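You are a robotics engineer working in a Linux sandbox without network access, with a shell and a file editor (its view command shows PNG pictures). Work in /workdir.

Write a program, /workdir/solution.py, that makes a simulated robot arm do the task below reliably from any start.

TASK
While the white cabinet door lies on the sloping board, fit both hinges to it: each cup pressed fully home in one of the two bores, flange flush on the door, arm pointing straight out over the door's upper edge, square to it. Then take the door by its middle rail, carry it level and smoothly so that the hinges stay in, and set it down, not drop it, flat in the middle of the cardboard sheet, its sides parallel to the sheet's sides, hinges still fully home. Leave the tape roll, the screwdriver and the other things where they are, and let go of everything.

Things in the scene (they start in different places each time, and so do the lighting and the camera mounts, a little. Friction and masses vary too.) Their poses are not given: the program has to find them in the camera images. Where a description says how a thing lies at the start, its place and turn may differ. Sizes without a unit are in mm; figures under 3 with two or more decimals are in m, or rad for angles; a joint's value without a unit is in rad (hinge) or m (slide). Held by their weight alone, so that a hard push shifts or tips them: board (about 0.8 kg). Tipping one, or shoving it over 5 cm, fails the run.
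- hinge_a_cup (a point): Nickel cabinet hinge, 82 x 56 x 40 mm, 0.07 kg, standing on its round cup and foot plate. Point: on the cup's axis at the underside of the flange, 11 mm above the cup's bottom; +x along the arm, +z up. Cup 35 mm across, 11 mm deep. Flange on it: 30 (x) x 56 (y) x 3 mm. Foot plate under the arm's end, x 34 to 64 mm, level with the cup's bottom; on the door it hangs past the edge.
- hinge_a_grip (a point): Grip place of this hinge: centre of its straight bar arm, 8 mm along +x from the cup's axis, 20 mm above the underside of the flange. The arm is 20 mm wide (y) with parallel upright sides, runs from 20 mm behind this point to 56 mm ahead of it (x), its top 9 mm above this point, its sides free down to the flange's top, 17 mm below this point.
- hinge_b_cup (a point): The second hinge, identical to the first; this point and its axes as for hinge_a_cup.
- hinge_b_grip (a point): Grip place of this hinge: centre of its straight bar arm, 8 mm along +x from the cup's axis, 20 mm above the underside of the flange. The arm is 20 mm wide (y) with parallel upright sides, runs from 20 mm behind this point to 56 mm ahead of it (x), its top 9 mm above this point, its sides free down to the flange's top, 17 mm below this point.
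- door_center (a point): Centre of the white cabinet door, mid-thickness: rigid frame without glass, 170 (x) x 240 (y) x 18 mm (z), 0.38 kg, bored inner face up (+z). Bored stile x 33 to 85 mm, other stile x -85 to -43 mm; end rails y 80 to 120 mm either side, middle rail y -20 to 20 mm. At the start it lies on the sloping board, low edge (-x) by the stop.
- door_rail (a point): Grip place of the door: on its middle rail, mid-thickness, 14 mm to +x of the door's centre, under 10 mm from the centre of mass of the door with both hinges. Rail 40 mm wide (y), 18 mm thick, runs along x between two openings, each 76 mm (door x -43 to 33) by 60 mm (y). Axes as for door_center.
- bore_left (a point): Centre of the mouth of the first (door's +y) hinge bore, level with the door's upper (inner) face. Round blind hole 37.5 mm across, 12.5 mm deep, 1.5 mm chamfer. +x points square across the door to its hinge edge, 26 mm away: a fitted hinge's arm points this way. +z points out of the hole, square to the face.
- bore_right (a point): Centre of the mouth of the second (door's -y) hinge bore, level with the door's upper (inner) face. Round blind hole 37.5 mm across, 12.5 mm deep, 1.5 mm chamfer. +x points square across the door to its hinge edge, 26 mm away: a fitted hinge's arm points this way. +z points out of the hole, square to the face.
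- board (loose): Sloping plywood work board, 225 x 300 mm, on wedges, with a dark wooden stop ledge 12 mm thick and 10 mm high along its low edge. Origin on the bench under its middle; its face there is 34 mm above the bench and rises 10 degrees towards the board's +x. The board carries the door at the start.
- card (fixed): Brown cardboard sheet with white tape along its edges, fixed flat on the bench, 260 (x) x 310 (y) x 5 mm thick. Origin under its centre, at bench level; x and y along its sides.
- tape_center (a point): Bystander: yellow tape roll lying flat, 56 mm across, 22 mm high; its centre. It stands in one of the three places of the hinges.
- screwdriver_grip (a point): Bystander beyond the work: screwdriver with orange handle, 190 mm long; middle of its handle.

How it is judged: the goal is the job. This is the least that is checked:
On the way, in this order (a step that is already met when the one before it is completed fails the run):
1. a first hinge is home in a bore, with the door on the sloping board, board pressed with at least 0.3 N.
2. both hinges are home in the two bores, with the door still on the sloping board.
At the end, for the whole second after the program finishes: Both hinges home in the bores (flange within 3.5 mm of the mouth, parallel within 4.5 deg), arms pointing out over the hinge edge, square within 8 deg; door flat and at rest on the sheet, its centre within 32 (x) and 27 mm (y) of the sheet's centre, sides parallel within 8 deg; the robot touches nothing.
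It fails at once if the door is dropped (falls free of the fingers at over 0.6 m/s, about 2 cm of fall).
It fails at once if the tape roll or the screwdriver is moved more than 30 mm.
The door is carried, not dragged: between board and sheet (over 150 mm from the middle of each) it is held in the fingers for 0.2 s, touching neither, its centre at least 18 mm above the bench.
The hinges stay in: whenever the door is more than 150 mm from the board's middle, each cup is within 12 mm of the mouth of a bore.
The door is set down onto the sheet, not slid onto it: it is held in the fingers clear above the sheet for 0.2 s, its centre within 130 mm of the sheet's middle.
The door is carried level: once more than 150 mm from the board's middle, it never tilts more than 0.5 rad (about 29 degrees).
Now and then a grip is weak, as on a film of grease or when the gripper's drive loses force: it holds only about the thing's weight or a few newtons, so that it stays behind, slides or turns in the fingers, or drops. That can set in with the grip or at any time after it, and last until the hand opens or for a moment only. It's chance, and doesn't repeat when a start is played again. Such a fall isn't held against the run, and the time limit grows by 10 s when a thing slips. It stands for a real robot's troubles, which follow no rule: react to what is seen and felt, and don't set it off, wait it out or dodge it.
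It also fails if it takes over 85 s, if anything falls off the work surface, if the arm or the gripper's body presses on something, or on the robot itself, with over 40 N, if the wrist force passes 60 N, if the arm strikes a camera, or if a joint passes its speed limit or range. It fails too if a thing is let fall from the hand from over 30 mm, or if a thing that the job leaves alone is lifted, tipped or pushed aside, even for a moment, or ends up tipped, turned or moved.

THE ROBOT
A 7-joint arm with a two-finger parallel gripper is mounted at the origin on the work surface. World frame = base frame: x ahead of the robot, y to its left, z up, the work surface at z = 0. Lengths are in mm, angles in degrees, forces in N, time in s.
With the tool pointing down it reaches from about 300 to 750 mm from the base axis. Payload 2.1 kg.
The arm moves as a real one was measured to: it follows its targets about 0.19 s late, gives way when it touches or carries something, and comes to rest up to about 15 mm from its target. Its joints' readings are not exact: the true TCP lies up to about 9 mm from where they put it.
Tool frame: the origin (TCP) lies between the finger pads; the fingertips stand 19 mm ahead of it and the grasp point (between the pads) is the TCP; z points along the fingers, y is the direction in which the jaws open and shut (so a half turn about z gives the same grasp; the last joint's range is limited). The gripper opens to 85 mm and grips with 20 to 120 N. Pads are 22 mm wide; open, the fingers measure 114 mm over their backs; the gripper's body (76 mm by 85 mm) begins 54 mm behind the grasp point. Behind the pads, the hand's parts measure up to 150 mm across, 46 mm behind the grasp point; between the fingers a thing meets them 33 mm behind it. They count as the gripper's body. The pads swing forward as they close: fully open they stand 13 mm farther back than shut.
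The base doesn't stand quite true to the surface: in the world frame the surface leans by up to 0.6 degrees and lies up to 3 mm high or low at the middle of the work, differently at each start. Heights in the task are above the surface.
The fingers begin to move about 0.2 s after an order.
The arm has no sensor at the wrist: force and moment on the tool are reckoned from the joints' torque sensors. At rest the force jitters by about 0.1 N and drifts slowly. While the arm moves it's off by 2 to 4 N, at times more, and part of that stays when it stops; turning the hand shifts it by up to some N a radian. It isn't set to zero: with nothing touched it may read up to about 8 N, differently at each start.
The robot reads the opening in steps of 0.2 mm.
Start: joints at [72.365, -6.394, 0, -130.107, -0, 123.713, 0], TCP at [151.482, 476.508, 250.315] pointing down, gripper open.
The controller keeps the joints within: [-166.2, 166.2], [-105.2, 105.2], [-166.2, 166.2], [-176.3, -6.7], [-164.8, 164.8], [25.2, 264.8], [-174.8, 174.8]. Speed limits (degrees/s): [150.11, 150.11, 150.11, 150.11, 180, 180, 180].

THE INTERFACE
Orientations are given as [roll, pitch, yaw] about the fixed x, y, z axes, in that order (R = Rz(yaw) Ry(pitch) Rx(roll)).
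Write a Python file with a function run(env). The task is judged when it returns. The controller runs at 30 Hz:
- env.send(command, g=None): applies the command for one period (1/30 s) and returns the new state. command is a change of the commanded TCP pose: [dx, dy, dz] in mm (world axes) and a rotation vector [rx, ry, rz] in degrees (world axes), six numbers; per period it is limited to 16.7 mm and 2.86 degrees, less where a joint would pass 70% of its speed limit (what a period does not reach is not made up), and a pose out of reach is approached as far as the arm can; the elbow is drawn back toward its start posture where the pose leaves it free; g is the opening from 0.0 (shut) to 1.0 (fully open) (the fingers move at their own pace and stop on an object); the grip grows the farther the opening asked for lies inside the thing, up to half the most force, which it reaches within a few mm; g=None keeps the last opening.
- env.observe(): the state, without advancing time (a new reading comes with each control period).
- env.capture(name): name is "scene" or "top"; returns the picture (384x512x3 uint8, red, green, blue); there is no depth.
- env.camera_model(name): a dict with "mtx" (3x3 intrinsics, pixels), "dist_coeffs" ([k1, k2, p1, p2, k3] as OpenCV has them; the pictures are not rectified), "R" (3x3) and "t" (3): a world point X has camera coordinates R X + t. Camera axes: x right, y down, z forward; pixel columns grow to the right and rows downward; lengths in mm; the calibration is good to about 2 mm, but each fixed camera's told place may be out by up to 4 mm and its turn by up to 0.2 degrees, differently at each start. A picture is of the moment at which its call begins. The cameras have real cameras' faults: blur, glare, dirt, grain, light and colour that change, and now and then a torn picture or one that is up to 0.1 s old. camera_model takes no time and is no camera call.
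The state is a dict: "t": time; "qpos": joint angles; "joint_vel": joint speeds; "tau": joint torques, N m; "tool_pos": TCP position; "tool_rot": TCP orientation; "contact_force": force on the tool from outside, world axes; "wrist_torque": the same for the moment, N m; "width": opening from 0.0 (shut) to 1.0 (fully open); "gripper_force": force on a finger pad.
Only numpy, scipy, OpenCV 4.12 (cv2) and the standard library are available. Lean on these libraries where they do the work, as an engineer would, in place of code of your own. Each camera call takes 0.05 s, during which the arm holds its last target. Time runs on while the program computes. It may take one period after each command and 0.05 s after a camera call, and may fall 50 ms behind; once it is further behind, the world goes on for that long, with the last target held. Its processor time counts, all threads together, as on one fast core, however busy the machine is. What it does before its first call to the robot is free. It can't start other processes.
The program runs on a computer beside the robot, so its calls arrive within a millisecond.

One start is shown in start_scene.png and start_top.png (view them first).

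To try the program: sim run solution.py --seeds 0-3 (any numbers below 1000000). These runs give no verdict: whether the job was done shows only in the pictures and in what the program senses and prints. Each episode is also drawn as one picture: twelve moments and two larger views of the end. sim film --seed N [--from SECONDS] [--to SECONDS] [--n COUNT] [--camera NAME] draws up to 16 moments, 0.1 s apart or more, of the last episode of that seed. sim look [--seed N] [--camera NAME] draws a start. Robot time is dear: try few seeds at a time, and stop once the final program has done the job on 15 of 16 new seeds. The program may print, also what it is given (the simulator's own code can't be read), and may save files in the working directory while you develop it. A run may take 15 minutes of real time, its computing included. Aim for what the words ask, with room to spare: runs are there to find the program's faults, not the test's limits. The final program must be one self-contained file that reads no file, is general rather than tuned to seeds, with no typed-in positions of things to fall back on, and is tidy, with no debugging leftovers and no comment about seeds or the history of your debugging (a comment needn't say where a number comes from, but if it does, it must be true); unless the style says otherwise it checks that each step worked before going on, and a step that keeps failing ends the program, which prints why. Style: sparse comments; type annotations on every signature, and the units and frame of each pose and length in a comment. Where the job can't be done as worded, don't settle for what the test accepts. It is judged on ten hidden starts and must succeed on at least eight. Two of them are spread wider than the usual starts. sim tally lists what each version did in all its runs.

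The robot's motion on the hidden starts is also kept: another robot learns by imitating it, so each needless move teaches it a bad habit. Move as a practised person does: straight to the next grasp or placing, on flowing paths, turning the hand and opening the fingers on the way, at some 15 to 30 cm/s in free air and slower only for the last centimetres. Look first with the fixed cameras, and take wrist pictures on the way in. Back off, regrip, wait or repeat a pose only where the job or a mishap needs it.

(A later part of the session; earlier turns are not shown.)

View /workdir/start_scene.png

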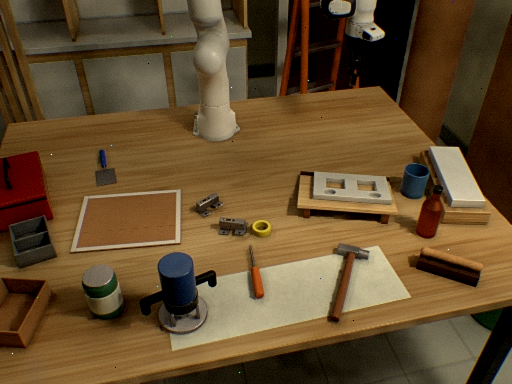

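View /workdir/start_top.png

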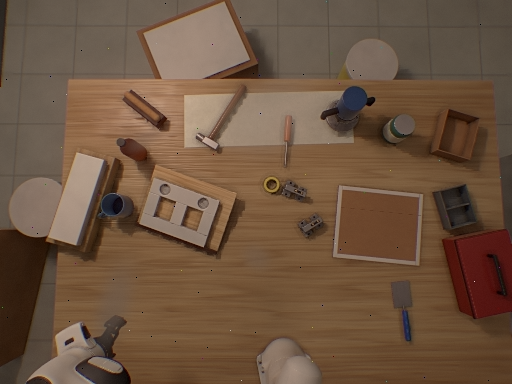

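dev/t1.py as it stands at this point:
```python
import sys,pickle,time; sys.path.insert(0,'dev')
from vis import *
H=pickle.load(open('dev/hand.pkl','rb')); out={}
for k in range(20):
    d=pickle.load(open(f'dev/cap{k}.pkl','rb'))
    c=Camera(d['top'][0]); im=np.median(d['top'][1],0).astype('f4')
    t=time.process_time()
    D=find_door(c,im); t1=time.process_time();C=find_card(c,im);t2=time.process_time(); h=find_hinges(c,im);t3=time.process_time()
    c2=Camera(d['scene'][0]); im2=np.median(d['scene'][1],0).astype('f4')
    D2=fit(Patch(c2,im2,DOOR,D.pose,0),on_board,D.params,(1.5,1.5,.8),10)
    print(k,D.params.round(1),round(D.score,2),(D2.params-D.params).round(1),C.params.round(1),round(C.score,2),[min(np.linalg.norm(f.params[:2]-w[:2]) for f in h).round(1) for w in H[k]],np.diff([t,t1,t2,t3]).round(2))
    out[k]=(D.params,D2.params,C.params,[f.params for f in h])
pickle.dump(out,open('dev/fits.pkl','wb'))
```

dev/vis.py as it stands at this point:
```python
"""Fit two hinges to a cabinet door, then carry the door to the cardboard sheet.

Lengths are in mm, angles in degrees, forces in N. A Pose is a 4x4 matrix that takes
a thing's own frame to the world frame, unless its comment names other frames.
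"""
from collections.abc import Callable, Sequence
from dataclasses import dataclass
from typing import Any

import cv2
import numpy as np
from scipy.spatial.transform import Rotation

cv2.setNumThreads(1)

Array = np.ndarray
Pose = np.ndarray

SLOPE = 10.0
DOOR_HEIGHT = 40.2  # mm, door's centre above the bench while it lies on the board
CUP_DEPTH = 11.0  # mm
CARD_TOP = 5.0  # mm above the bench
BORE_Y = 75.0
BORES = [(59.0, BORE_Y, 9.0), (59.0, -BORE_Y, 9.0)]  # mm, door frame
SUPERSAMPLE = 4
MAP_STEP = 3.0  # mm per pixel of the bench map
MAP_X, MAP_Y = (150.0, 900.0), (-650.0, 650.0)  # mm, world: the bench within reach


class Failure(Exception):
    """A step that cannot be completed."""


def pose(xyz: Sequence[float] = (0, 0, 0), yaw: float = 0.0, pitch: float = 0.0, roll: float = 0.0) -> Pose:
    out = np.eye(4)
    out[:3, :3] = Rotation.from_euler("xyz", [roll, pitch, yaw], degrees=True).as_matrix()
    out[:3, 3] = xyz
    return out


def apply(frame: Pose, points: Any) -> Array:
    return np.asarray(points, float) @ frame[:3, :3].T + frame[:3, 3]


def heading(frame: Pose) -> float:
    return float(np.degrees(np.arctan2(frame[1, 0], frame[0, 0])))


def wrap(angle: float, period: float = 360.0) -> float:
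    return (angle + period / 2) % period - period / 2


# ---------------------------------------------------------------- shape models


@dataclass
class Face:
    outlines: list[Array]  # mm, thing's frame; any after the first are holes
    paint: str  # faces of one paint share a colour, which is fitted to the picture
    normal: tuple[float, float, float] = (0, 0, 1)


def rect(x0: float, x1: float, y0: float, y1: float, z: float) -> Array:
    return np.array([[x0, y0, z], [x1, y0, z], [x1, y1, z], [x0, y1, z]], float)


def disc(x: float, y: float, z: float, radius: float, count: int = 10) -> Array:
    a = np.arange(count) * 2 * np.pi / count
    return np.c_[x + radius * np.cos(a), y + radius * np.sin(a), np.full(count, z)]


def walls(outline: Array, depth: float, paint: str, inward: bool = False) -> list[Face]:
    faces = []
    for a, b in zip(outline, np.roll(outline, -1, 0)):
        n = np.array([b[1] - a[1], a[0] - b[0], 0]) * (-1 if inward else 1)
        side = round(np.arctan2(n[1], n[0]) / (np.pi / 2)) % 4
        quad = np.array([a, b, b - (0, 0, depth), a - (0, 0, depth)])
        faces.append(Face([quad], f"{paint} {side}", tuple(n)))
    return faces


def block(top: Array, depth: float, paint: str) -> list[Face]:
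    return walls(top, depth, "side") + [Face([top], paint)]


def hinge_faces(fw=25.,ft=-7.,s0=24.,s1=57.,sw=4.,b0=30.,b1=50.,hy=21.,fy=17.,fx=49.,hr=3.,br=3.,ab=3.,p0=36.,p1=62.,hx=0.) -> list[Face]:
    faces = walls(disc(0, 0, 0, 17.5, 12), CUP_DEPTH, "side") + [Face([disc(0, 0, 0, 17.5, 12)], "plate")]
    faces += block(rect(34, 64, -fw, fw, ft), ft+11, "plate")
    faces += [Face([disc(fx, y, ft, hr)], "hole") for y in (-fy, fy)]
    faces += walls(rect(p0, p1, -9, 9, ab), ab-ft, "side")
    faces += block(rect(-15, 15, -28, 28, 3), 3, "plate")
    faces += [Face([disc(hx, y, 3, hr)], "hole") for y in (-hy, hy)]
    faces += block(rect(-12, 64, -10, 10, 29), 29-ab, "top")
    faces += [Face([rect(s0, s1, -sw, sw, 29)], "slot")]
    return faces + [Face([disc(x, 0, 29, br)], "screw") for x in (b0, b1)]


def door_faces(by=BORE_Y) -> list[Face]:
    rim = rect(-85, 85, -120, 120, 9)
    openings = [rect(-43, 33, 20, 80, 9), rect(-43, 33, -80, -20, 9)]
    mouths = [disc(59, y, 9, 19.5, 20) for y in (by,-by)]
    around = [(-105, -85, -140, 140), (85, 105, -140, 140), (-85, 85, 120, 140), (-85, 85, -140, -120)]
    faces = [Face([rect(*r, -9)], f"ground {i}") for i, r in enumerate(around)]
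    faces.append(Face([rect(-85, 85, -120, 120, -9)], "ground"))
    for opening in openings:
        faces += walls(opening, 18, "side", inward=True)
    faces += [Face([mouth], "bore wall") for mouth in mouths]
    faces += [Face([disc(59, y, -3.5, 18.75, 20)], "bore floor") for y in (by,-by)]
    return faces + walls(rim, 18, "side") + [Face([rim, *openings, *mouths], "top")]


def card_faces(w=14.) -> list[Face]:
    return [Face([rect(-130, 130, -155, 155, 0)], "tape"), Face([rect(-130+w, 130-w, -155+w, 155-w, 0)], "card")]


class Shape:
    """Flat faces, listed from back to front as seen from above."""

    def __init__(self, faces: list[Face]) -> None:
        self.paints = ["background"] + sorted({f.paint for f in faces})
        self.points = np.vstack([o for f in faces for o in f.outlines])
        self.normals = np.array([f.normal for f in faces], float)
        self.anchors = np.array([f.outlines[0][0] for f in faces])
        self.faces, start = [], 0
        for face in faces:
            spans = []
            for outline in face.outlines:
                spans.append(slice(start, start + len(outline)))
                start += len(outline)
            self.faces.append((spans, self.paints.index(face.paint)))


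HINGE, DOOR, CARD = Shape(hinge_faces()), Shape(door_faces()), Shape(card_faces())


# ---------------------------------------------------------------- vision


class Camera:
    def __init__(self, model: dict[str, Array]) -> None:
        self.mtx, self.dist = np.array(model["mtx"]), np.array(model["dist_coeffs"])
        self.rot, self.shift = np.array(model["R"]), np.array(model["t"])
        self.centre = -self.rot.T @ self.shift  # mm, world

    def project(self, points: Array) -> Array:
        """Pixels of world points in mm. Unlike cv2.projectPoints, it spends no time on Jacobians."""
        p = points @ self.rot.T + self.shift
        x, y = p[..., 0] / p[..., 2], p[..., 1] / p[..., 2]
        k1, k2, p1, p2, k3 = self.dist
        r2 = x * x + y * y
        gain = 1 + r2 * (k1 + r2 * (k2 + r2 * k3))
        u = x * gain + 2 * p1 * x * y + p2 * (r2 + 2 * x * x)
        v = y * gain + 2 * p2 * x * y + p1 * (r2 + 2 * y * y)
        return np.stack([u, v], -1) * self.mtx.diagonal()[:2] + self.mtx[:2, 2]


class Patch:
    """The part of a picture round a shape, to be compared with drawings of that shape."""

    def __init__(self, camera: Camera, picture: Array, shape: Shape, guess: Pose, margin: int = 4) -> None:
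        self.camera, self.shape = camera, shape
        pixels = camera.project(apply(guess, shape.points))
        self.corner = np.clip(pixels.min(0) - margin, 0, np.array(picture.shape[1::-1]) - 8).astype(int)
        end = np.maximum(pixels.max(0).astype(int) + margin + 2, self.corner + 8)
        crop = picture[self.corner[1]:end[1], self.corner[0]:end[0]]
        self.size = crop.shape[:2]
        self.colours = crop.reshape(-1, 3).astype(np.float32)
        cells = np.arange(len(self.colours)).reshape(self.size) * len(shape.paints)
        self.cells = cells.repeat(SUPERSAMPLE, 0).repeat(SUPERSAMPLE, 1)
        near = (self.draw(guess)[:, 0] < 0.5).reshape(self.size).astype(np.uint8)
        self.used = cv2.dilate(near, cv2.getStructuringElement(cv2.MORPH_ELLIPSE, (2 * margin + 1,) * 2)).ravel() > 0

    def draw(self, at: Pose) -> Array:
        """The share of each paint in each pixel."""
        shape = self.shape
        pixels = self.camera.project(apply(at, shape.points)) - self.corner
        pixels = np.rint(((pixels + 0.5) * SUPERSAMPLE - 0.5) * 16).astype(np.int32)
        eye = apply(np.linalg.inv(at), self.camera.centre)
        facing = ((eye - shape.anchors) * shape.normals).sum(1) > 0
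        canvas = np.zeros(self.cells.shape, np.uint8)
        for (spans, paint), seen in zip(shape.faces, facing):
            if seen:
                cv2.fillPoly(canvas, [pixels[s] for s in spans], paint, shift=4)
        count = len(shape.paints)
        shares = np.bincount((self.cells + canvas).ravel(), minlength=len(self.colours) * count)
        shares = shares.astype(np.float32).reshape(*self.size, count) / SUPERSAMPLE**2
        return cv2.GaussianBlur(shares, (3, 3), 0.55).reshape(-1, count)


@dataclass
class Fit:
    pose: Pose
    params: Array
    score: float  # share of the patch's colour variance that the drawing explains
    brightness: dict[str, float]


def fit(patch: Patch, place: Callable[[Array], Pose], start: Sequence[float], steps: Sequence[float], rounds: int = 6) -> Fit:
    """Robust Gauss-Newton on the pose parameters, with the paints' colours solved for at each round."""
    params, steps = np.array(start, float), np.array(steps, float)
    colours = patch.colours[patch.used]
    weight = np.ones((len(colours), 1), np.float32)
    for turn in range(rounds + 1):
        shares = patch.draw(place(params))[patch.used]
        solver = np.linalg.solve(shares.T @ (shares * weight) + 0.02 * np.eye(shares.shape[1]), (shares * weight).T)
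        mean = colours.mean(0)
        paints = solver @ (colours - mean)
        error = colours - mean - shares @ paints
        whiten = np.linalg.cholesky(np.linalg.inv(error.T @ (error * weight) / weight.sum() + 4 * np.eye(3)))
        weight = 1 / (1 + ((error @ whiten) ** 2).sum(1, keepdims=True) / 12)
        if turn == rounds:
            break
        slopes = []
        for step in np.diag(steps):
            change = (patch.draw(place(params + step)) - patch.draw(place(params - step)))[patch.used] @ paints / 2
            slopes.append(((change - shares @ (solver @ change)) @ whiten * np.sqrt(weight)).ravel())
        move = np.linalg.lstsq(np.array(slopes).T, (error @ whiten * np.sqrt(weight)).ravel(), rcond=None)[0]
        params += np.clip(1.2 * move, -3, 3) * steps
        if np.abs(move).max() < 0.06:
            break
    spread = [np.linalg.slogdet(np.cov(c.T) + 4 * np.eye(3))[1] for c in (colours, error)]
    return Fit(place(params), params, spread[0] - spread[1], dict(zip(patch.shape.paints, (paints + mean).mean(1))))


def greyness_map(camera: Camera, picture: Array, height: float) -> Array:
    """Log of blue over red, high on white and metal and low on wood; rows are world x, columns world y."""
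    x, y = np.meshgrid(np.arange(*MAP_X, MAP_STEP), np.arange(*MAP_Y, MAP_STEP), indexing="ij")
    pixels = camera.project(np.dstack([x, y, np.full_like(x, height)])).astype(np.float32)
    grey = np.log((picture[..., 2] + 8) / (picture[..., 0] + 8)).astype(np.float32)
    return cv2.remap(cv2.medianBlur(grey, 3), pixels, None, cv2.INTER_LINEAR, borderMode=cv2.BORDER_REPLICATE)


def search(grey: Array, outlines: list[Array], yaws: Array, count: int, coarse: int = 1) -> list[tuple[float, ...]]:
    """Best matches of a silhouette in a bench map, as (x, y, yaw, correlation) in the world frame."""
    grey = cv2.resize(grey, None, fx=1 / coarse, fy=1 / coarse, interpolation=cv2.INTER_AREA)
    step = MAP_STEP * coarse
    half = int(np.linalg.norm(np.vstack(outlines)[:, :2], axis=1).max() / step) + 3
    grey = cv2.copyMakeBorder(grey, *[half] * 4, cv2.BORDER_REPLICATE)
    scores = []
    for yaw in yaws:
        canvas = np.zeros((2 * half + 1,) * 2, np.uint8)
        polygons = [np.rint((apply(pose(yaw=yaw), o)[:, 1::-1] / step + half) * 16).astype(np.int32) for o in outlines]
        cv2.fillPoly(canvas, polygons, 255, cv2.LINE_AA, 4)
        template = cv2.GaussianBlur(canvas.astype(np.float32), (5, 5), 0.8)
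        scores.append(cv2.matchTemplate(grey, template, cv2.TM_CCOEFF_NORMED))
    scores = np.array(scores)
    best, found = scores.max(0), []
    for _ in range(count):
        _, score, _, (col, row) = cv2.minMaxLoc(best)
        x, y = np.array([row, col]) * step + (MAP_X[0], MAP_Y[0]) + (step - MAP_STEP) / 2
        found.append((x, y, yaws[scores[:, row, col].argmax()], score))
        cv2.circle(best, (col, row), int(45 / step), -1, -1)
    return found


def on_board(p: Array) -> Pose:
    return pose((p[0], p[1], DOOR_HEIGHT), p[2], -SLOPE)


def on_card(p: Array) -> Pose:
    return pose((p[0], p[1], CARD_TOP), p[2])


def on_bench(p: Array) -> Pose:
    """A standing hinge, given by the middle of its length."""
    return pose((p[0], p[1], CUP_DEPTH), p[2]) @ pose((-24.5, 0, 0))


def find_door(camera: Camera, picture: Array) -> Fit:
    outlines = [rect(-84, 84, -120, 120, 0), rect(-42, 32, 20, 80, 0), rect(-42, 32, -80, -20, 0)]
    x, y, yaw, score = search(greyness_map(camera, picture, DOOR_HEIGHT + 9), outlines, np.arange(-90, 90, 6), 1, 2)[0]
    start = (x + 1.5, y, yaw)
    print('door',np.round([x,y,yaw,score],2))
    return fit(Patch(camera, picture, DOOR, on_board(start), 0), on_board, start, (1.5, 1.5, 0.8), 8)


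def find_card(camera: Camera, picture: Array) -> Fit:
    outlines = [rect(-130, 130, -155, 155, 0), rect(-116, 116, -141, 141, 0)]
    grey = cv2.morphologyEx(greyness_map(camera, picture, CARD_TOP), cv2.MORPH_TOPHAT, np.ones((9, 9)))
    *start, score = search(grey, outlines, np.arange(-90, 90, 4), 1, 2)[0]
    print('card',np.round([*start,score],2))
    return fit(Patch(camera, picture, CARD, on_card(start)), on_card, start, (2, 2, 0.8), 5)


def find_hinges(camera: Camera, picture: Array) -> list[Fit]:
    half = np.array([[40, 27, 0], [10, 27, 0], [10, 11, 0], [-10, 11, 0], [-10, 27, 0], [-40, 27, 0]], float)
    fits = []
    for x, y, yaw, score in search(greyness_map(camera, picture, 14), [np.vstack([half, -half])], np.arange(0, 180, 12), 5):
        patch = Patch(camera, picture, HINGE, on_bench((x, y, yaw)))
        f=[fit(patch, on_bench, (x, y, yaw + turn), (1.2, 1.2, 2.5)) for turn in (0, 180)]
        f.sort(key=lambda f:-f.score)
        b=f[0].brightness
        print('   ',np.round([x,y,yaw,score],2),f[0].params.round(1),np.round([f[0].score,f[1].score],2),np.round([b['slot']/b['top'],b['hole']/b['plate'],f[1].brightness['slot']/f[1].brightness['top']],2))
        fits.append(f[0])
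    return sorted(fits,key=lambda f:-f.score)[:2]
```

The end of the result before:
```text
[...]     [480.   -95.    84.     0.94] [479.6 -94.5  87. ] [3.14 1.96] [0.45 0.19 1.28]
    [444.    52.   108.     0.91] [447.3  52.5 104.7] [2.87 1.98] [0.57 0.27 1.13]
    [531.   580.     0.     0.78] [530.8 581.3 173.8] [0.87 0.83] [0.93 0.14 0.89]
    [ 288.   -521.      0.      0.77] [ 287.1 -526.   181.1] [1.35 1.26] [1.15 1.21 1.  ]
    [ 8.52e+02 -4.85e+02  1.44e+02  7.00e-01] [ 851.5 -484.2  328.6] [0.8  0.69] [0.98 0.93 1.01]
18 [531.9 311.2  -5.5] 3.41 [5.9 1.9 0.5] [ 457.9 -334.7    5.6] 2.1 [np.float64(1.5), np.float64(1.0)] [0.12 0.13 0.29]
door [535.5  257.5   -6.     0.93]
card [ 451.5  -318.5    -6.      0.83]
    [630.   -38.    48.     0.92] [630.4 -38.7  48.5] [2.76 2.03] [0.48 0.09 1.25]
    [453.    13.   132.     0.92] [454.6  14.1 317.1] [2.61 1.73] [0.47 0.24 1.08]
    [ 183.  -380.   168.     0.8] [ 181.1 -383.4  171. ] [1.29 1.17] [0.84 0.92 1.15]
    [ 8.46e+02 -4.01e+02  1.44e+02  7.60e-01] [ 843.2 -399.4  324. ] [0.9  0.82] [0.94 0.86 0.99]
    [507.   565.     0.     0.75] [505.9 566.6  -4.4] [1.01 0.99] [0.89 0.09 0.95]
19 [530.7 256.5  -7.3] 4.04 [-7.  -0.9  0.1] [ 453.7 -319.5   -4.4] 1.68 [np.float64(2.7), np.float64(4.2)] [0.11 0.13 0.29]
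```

```bash
cd /workdir; cat > dev/t2.py <<'E'
import sys,pickle,time; sys.path.insert(0,'dev')
from vis import *
F=pickle.load(open('dev/fits.pkl','rb'))
V={}
for k in range(1,20):
    if k==2: continue
    d=pickle.load(open(f'dev/cap{k}.pkl','rb'))
    V[k]={n:(Camera(d[n][0]),np.median(d[n][1],0).astype('f4')) for n in d}
ks=list(V)[:12]
for by in (64,66,68,69,70,71,72,74):
    S=Shape(door_faces(by))
    print(by,[np.mean([fit(Patch(*V[k][n],S,on_board(F[k][i]),0),on_board,F[k][i],(1.5,1.5,.8),2).score for k in ks]).round(3) for i,n in enumerate(('top','scene'))])
for w in (10,12,14,16,18):
    S=Shape(card_faces(w))
    print(w,np.mean([fit(Patch(*V[k]['top'],S,on_card(F[k][2])),on_card,F[k][2],(1.5,1.5,.8),2).score for k in ks]).round(3))
P=dict(fw=25.,ft=-7.,s0=24.,s1=57.,sw=4.,b0=30.,b1=50.,hy=21.,fy=17.,fx=49.,hr=3.,br=3.,ab=3.,p0=36.,p1=62.,hx=0.)
I=[[k,n,np.array(h),None] for k in V for h in F[k][3] for n in ('top','scene')]
def refit():
    S=Shape(hinge_faces(**P))
    for it in I:
        k,n,h,_=it
        for _ in range(2):
            h=fit(Patch(*V[k][n],S,on_bench(h),6),on_bench,h,(1.2,1.2,2.5)).params
        it[2]=h; it[3]=Patch(*V[k][n],S,on_bench(h))
def sc(P):
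    S=Shape(hinge_faces(**P)); r=[]
    for k,n,h,p in I:
        p.shape=S; r.append(fit(p,on_bench,h,(1,1,1),0).score)
    return np.mean(r)
for step in (2,1,1,.5,.5):
    refit(); b=sc(P)
    for key in P:
        for s in (step,-step):
            while True:
                Q={**P,key:P[key]+s}; v=sc(Q)
                if v>b: b,P=v,Q
                else: break
    print(b,P)
for a,b in zip(I[::2],I[1::2]): print(a[0],(b[2]-a[2]).round(1),(F[a[0]][1]-F[a[0]][0]).round(1))
E
OPENBLAS_NUM_THREADS=1 python dev/t2.py
```

```text
64 [np.float64(3.764), np.float64(3.762)]
66 [np.float64(3.804), np.float64(3.846)]
68 [np.float64(3.842), np.float64(3.895)]
69 [np.float64(3.863), np.float64(3.92)]
70 [np.float64(3.884), np.float64(3.919)]
71 [np.float64(3.875), np.float64(3.917)]
72 [np.float64(3.851), np.float64(3.897)]
74 [np.float64(3.807), np.float64(3.822)]
10 0.924
12 1.26
14 1.699
16 2.185
18 2.385
2.666465973816357 {'fw': 25.0, 'ft': -5.0, 's0': 20.0, 's1': 53.0, 'sw': 4.0, 'b0': 28.0, 'b1': 48.0, 'hy': 21.0, 'fy': 17.0, 'fx': 49.0, 'hr': 3.0, 'br': 3.0, 'ab': 5.0, 'p0': 38.0, 'p1': 60.0, 'hx': 0.0}
2.7049085392086556 {'fw': 24.0, 'ft': -6.0, 's0': 20.0, 's1': 53.0, 'sw': 3.0, 'b0': 28.0, 'b1': 48.0, 'hy': 22.0, 'fy': 18.0, 'fx': 49.0, 'hr': 2.0, 'br': 5.0, 'ab': 4.0, 'p0': 38.0, 'p1': 60.0, 'hx': 0.0}
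2.706719209456791 {'fw': 24.0, 'ft': -6.0, 's0': 20.0, 's1': 53.0, 'sw': 3.0, 'b0': 28.0, 'b1': 48.0, 'hy': 22.0, 'fy': 18.0, 'fx': 49.0, 'hr': 2.0, 'br': 4.0, 'ab': 4.0, 'p0': 38.0, 'p1': 60.0, 'hx': 0.0}
2.7080640791510566 {'fw': 24.0, 'ft': -6.0, 's0': 20.0, 's1': 53.0, 'sw': 3.5, 'b0': 28.0, 'b1': 48.0, 'hy': 22.0, 'fy': 18.0, 'fx': 48.5, 'hr': 2.5, 'br': 4.5, 'ab': 4.0, 'p0': 38.0, 'p1': 60.5, 'hx': 0.0}
2.7035152172131527 {'fw': 24.0, 'ft': -5.5, 's0': 20.0, 's1': 53.0, 'sw': 3.5, 'b0': 28.0, 'b1': 48.5, 'hy': 22.0, 'fy': 18.0, 'fx': 48.5, 'hr': 2.5, 'br': 4.5, 'ab': 4.0, 'p0': 38.5, 'p1': 60.5, 'hx': 0.0}
1 [ 7.3 -6.5 -0. ] [ 7.5 -6.7 -0.4]
1 [ 7.9 -6.1 -0.7] [ 7.5 -6.7 -0.4]
3 [ 7.  -0.4 -0.9] [ 7.4 -1.2  0.1]
3 [ 8.3 -0.8 -1.1] [ 7.4 -1.2  0.1]
4 [-7.6  1.2  0.7] [-9.7  2.5  0.6]
4 [-7.4  1.3  0.8] [-9.7  2.5  0.6]
5 [ 1.2 -3.3 -0.1] [-2.8 -1.9  0.8]
5 [ 5.  -5.3  2.5] [-2.8 -1.9  0.8]
6 [0.4 1.2 0.2] [0.2 0.8 0.2]
6 [0.2 1.8 0.7] [0.2 0.8 0.2]
7 [-2.6  2.9  0.8] [-5.8  4.4  0.5]
7 [-1.1  2.6  1.5] [-5.8  4.4  0.5]
8 [ 9.2 -0.2 -2.2] [10.9 -0.9 -0.5]
8 [8.6 0.2 1.2] [10.9 -0.9 -0.5]
9 [-5.2  1.3  0.4] [-6.5  0.8 -0.1]
9 [-4.5 -0.6  3.8] [-6.5  0.8 -0.1]
10 [2.8 4.2 0.2] [1.8 4.4 0.3]
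10 [ 3.2  3.6 -0.8] [1.8 4.4 0.3]
11 [ 2.9 -3.4 -0.5] [ 6.8 -2.8 -0.2]
11 [ 4.3 -3.2  0.2] [ 6.8 -2.8 -0.2]
12 [ 7.2 -2.5 -2.1] [12.6 -5.7 -0.3]
12 [ 7.3 -2.4  0.5] [12.6 -5.7 -0.3]
13 [-0.5 -2.   2.1] [-0.9 -2.3 -0.1]
13 [ 0.5 -1.9 -1.8] [-0.9 -2.3 -0.1]
14 [ 3.4 -0.8  0.3] [ 4.1 -1.7  0.1]
14 [ 2.  -1.7  0.4] [ 4.1 -1.7  0.1]
15 [ 8.7 -2.2 -0.8] [ 5.2 -0.6  0.5]
15 [ 9.3 -1.5  0.6] [ 5.2 -0.6  0.5]
16 [4.8 7.9 3.2] [ 5.5  6.9 -0. ]
16 [5.3 8.1 4.1] [ 5.5  6.9 -0. ]
17 [10.2 -7.1 -1.1] [ 7.7 -6.3  0.3]
17 [12.4 -8.1  4.5] [ 7.7 -6.3  0.3]
18 [ 5.7  3.  -0.9] [5.9 1.9 0.5]
18 [5.6 2.2 0.2] [5.9 1.9 0.5]
19 [-4.3 -3.5  0. ] [-7.  -0.9  0.1]
19 [-5.2 -2.2 -0.2] [-7.  -0.9  0.1]
```

```bash
cd /workdir; python - <<'E'
import re
s=open('dev/vis.py').read()
s=s.replace("BORE_Y = 75.0\nBORES = [(59.0, BORE_Y, 9.0), (59.0, -BORE_Y, 9.0)]","BORES = [(59.0, 70.0, 9.0), (59.0, -70.0, 9.0)]")
a=s.index("def hinge_faces"); b=s.index("def door_faces")
s=s[:a]+'''def hinge_faces() -> list[Face]:
    faces = block(disc(0, 0, 0, 17.5, 12), CUP_DEPTH, "plate")
    faces += block(rect(34, 64, -24, 24, -6), 5, "plate")
    faces += [Face([disc(49, y, -6, 2.5)], "hole") for y in (-18, 18)]
    faces += walls(rect(38, 60, -9, 9, 3), 9, "side")
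    faces += block(rect(-15, 15, -28, 28, 3), 3, "plate")
    faces += [Face([disc(0, y, 3, 2.5)], "hole") for y in (-22, 22)]
    faces += block(rect(-12, 64, -10, 10, 29), 26, "top")
    faces += [Face([rect(20, 53, -3.5, 3.5, 29)], "slot")]
    return faces + [Face([disc(x, 0, 29, 3.5)], "screw") for x in (28, 48)]


'''+s[b:]
s=s.replace("door_faces(by=BORE_Y)","door_faces()").replace("disc(59, y, 9, 19.5, 20) for y in (by,-by)","disc(*bore, 19.5, 20) for bore in BORES").replace('disc(59, y, -3.5, 18.75, 20)], "bore floor") for y in (by,-by)','disc(x, y, z - 12.5, 18.75, 20)], "bore floor") for x, y, z in BORES')
s=s.replace("card_faces(w=14.)","card_faces()").replace("-130+w, 130-w, -155+w, 155-w","-112, 112, -137, 137").replace("-116, 116, -141, 141","-112, 112, -137, 137")
s=s.replace("(150.0, 900.0), (-650.0, 650.0)","(200.0, 830.0), (-600.0, 600.0)")
s=s.replace("""        scores.append(cv2.matchTemplate(grey, template, cv2.TM_CCOEFF_NORMED))
    scores = np.array(scores)
""","""        near = cv2.dilate((canvas > 127).astype(np.float32), cv2.getStructuringElement(cv2.MORPH_ELLIPSE, (7, 7)))
        near /= near.sum()
        template = (template - (template * near).sum()) * near
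        mean, square, match = (cv2.filter2D(a, -1, k) for a, k in ((grey, near), (grey * grey, near), (grey, template)))
        spread = (np.maximum(square - mean * mean, 0) + 0.03**2) * (template[near > 0] ** 2).sum() / near.max()
        scores.append(match / np.sqrt(spread))
    scores = np.array(scores)
""").replace("    grey = cv2.copyMakeBorder(grey, *[half] * 4, cv2.BORDER_REPLICATE)\n","")
s=s.replace("np.arange(0, 180, 12), 5)","np.arange(0, 180, 12), 6)")
open('dev/vis.py','w').write(s)
E
OPENBLAS_NUM_THREADS=1 python dev/t1.py | awk 'NR<=36 || /^[0-9]/'
```

```text
door [495.5  199.5    0.     0.84]
card [ 615.5  -364.5   -14.      0.78]
    [ 626.   -138.     96.      0.88] [ 626.  -137.6   93.5] [2.88 1.66] [ 0.2  -0.36  1.29]
    [ 302.   -477.    156.      0.81] [ 303.6 -477.   161.5] [1.39 1.36] [1.01 0.93 1.06]
    [ 545.   -159.      0.      0.76] [ 544.3 -162.   174.8] [1.73 1.24] [ 0.26 -0.44  1.32]
    [458.   306.    12.     0.59] [460.2 302.   14.9] [0.59 0.46] [0.98 0.91 0.96]
    [5.03e+02 5.97e+02 1.20e+02 5.90e-01] [501.3 614.2 117.9] [0.85 0.64] [1.07 1.53 0.65]
    [431.   129.    84.     0.59] [430.7 132.7  98.4] [0.62 0.37] [1.   0.88 0.95]
0 [493.1 202.8  -3.4] 3.55 [-6.4  3.3  1.2] [ 613.4 -366.1  -11.6] 2.06 [np.float64(2.3), np.float64(4.2)] [0.28 0.39 0.48]
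door [471.5 235.5 -12.    0.9]
card [ 441.5  -364.5     2.      0.78]
    [611.   -96.    12.     0.87] [610.6 -97.6   9.6] [2.71 1.84] [ 0.34 -0.22  1.22]
    [680.    45.    72.     0.85] [681.2  42.4  71.4] [2.78 1.98] [ 0.37 -0.14  1.15]
    [ 245.  -483.     0.     0.8] [ 245.3 -486.5    2.5] [1.1 1.1] [1.03 1.08 1.02]
    [ 200.   -486.      0.      0.64] [ 189.7 -481.7  178. ] [1.12 0.52] [1.27 1.08 1.03]
    [512.   150.    72.     0.64] [512.5 152.9  70.2] [0.59 0.44] [0.79 0.91 0.87]
    [470.   597.     0.     0.63] [468.9 597.6 175.8] [0.65 0.63] [ 0.7  -0.11  0.78]
1 [476.1 234.8 -14.1] 3.71 [ 7.3 -6.9 -0.2] [ 444.3 -366.7    1.1] 2.57 [np.float64(1.6), np.float64(2.7)] [0.31 0.42 0.56]
door [477.5  289.5   -6.     0.89]
card [ 411.5  -346.5    -6.      0.81]
    [563.    48.   132.     0.82] [562.   47.2 135.6] [2.55 1.76] [ 0.04 -0.29  1.07]
    [707.   -33.   144.     0.73] [706.7 -34.3 328. ] [1.93 1.36] [ 0.04 -0.61  1.15]
    [485.   597.     0.     0.68] [482.  595.7   4.3] [0.86 0.85] [0.58 0.34 0.64]
    [524.   207.    84.     0.61] [522.6 210.6  76.5] [0.64 0.61] [0.73 0.86 1.28]
    [407.   219.    84.     0.59] [408.2 222.7  94.7] [0.65 0.44] [0.98 0.85 0.98]
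    [542.   372.    84.     0.59] [539.4 367.9 269.4] [0.76 0.62] [0.78 0.94 0.79]
2 [473.5 289.1  -6.1] 4.2 [-4.6  2.6  0.7] [ 412.9 -345.2   -8. ] 2.23 [np.float64(4.7), np.float64(2.3)] [0.3  0.44 0.59]
door [441.5  271.5   -6.     0.84]
card [ 555.5  -334.5     2.      0.79]
    [515.   -93.    36.     0.84] [513.8 -92.1 219.2] [2.79 1.96] [ 0.2  -0.19  1.24]
    [ 320.   -486.      0.      0.84] [ 320.2 -487.    -5. ] [1.13 1.1 ] [1.07 1.21 1.02]
    [455.    54.    84.     0.82] [452.   54.1 266.1] [2.5  1.61] [ 0.22 -0.3   1.22]
    [485.   189.    84.     0.61] [483.2 193.5  77.4] [0.67 0.47] [0.58 0.95 1.02]
    [371.  201.   84.    0.6] [370.5 203.   96.3] [0.63 0.41] [0.97 0.93 0.98]
    [ 7.97e+02 -2.31e+02  0.00e+00  5.90e-01] [ 801.8 -229.    -5.9] [0.63 0.51] [0.42 0.99 1.25]
3 [436.3 269.6  -6.5] 4.4 [ 7.3 -1.5  0.4] [ 5.553e+02 -3.341e+02  2.000e-01] 2.58 [np.float64(3.8), np.float64(0.2)] [0.32 0.45 0.49]
4 [408.3 221.6  12.2] 3.93 [-9.6  2.2  0.5] [ 559.7 -376.4    1.9] 2.51 [np.float64(1.3), np.float64(4.1)] [0.26 0.31 0.49]
5 [541.  338.7  18.2] 4.33 [-2.6 -1.7  0.9] [ 379.  -365.9    9.8] 2.22 [np.float64(7.2), np.float64(5.3)] [0.24 0.38 0.43]
6 [463.7 184.4 -17.3] 3.45 [0.3 0.9 0.2] [ 584.1 -374.1    8.2] 2.56 [np.float64(1.5), np.float64(1.4)] [0.24 0.41 0.5 ]
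7 [447.6 207.5   3. ] 4.3 [-5.6  4.3  0.5] [ 492.6 -376.2   -5.2] 2.55 [np.float64(5.2), np.float64(3.5)] [0.22 0.32 0.48]
8 [444.5 281.8  -3. ] 3.81 [11.1 -1.2 -0.3] [ 504.8 -276.1    2.8] 2.62 [np.float64(5.1), np.float64(3.7)] [0.26 0.39 0.57]
9 [421.5 262.9   6.4] 4.24 [-6.2  1.1 -0. ] [ 623.4 -288.7   -6.6] 1.57 [np.float64(4.9), np.float64(5.9)] [0.26 0.44 0.55]
10 [504.7 269.5   4.7] 3.91 [1.9 4.  0.4] [ 447.2 -328.6   -3.8] 2.42 [np.float64(3.9), np.float64(2.6)] [0.27 0.37 0.47]
11 [422.2 271.3  17.4] 2.79 [ 6.3 -2.7  0.1] [ 465.8 -230.6   -8.2] 2.49 [np.float64(2.2), np.float64(2.3)] [0.22 0.26 0.32]
12 [398.6 207.5 -29.9] 3.96 [12.7 -5.4 -0.1] [ 428.8 -276.6    0.8] 2.34 [np.float64(2.7), np.float64(5.4)] [0.23 0.33 0.32]
13 [529.  260.  -11.9] 4.05 [-1.  -2.2  0. ] [ 604.6 -255.2    3.6] 2.3 [np.float64(3.1), np.float64(1.0)] [0.25 0.36 0.33]
14 [409.9 257.8 -15.2] 3.52 [ 3.3 -1.7  0.2] [ 387.5 -311.4   -6. ] 2.49 [np.float64(6.5), np.float64(4.5)] [0.24 0.34 0.32]
15 [478.8 346.9  16.9] 4.11 [ 5.6 -1.4  0.5] [ 507.8 -359.8    7.9] 1.94 [np.float64(2.6), np.float64(3.1)] [0.21 0.38 0.35]
16 [523.1 229.1  -6.1] 4.31 [ 5.5  6.9 -0.1] [ 571.  -310.6   -3.5] 2.54 [np.float64(3.4), np.float64(2.2)] [0.27 0.42 0.53]
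17 [464.6 253.3   1.1] 4.35 [ 7.4 -6.4  0.5] [ 496.4 -369.8    2.4] 1.92 [np.float64(3.6), np.float64(4.0)] [0.23 0.37 0.53]
18 [531.4 311.2  -5.2] 3.59 [6.1 2.  0.1] [ 458.1 -334.     5.4] 3.16 [np.float64(1.5), np.float64(1.0)] [0.33 0.47 0.54]
19 [530.8 256.4  -7.4] 4.07 [-7.  -1.2  0.2] [ 453.7 -318.8   -4.4] 2.4 [np.float64(2.9), np.float64(4.5)] [0.28 0.48 0.5 ]
```

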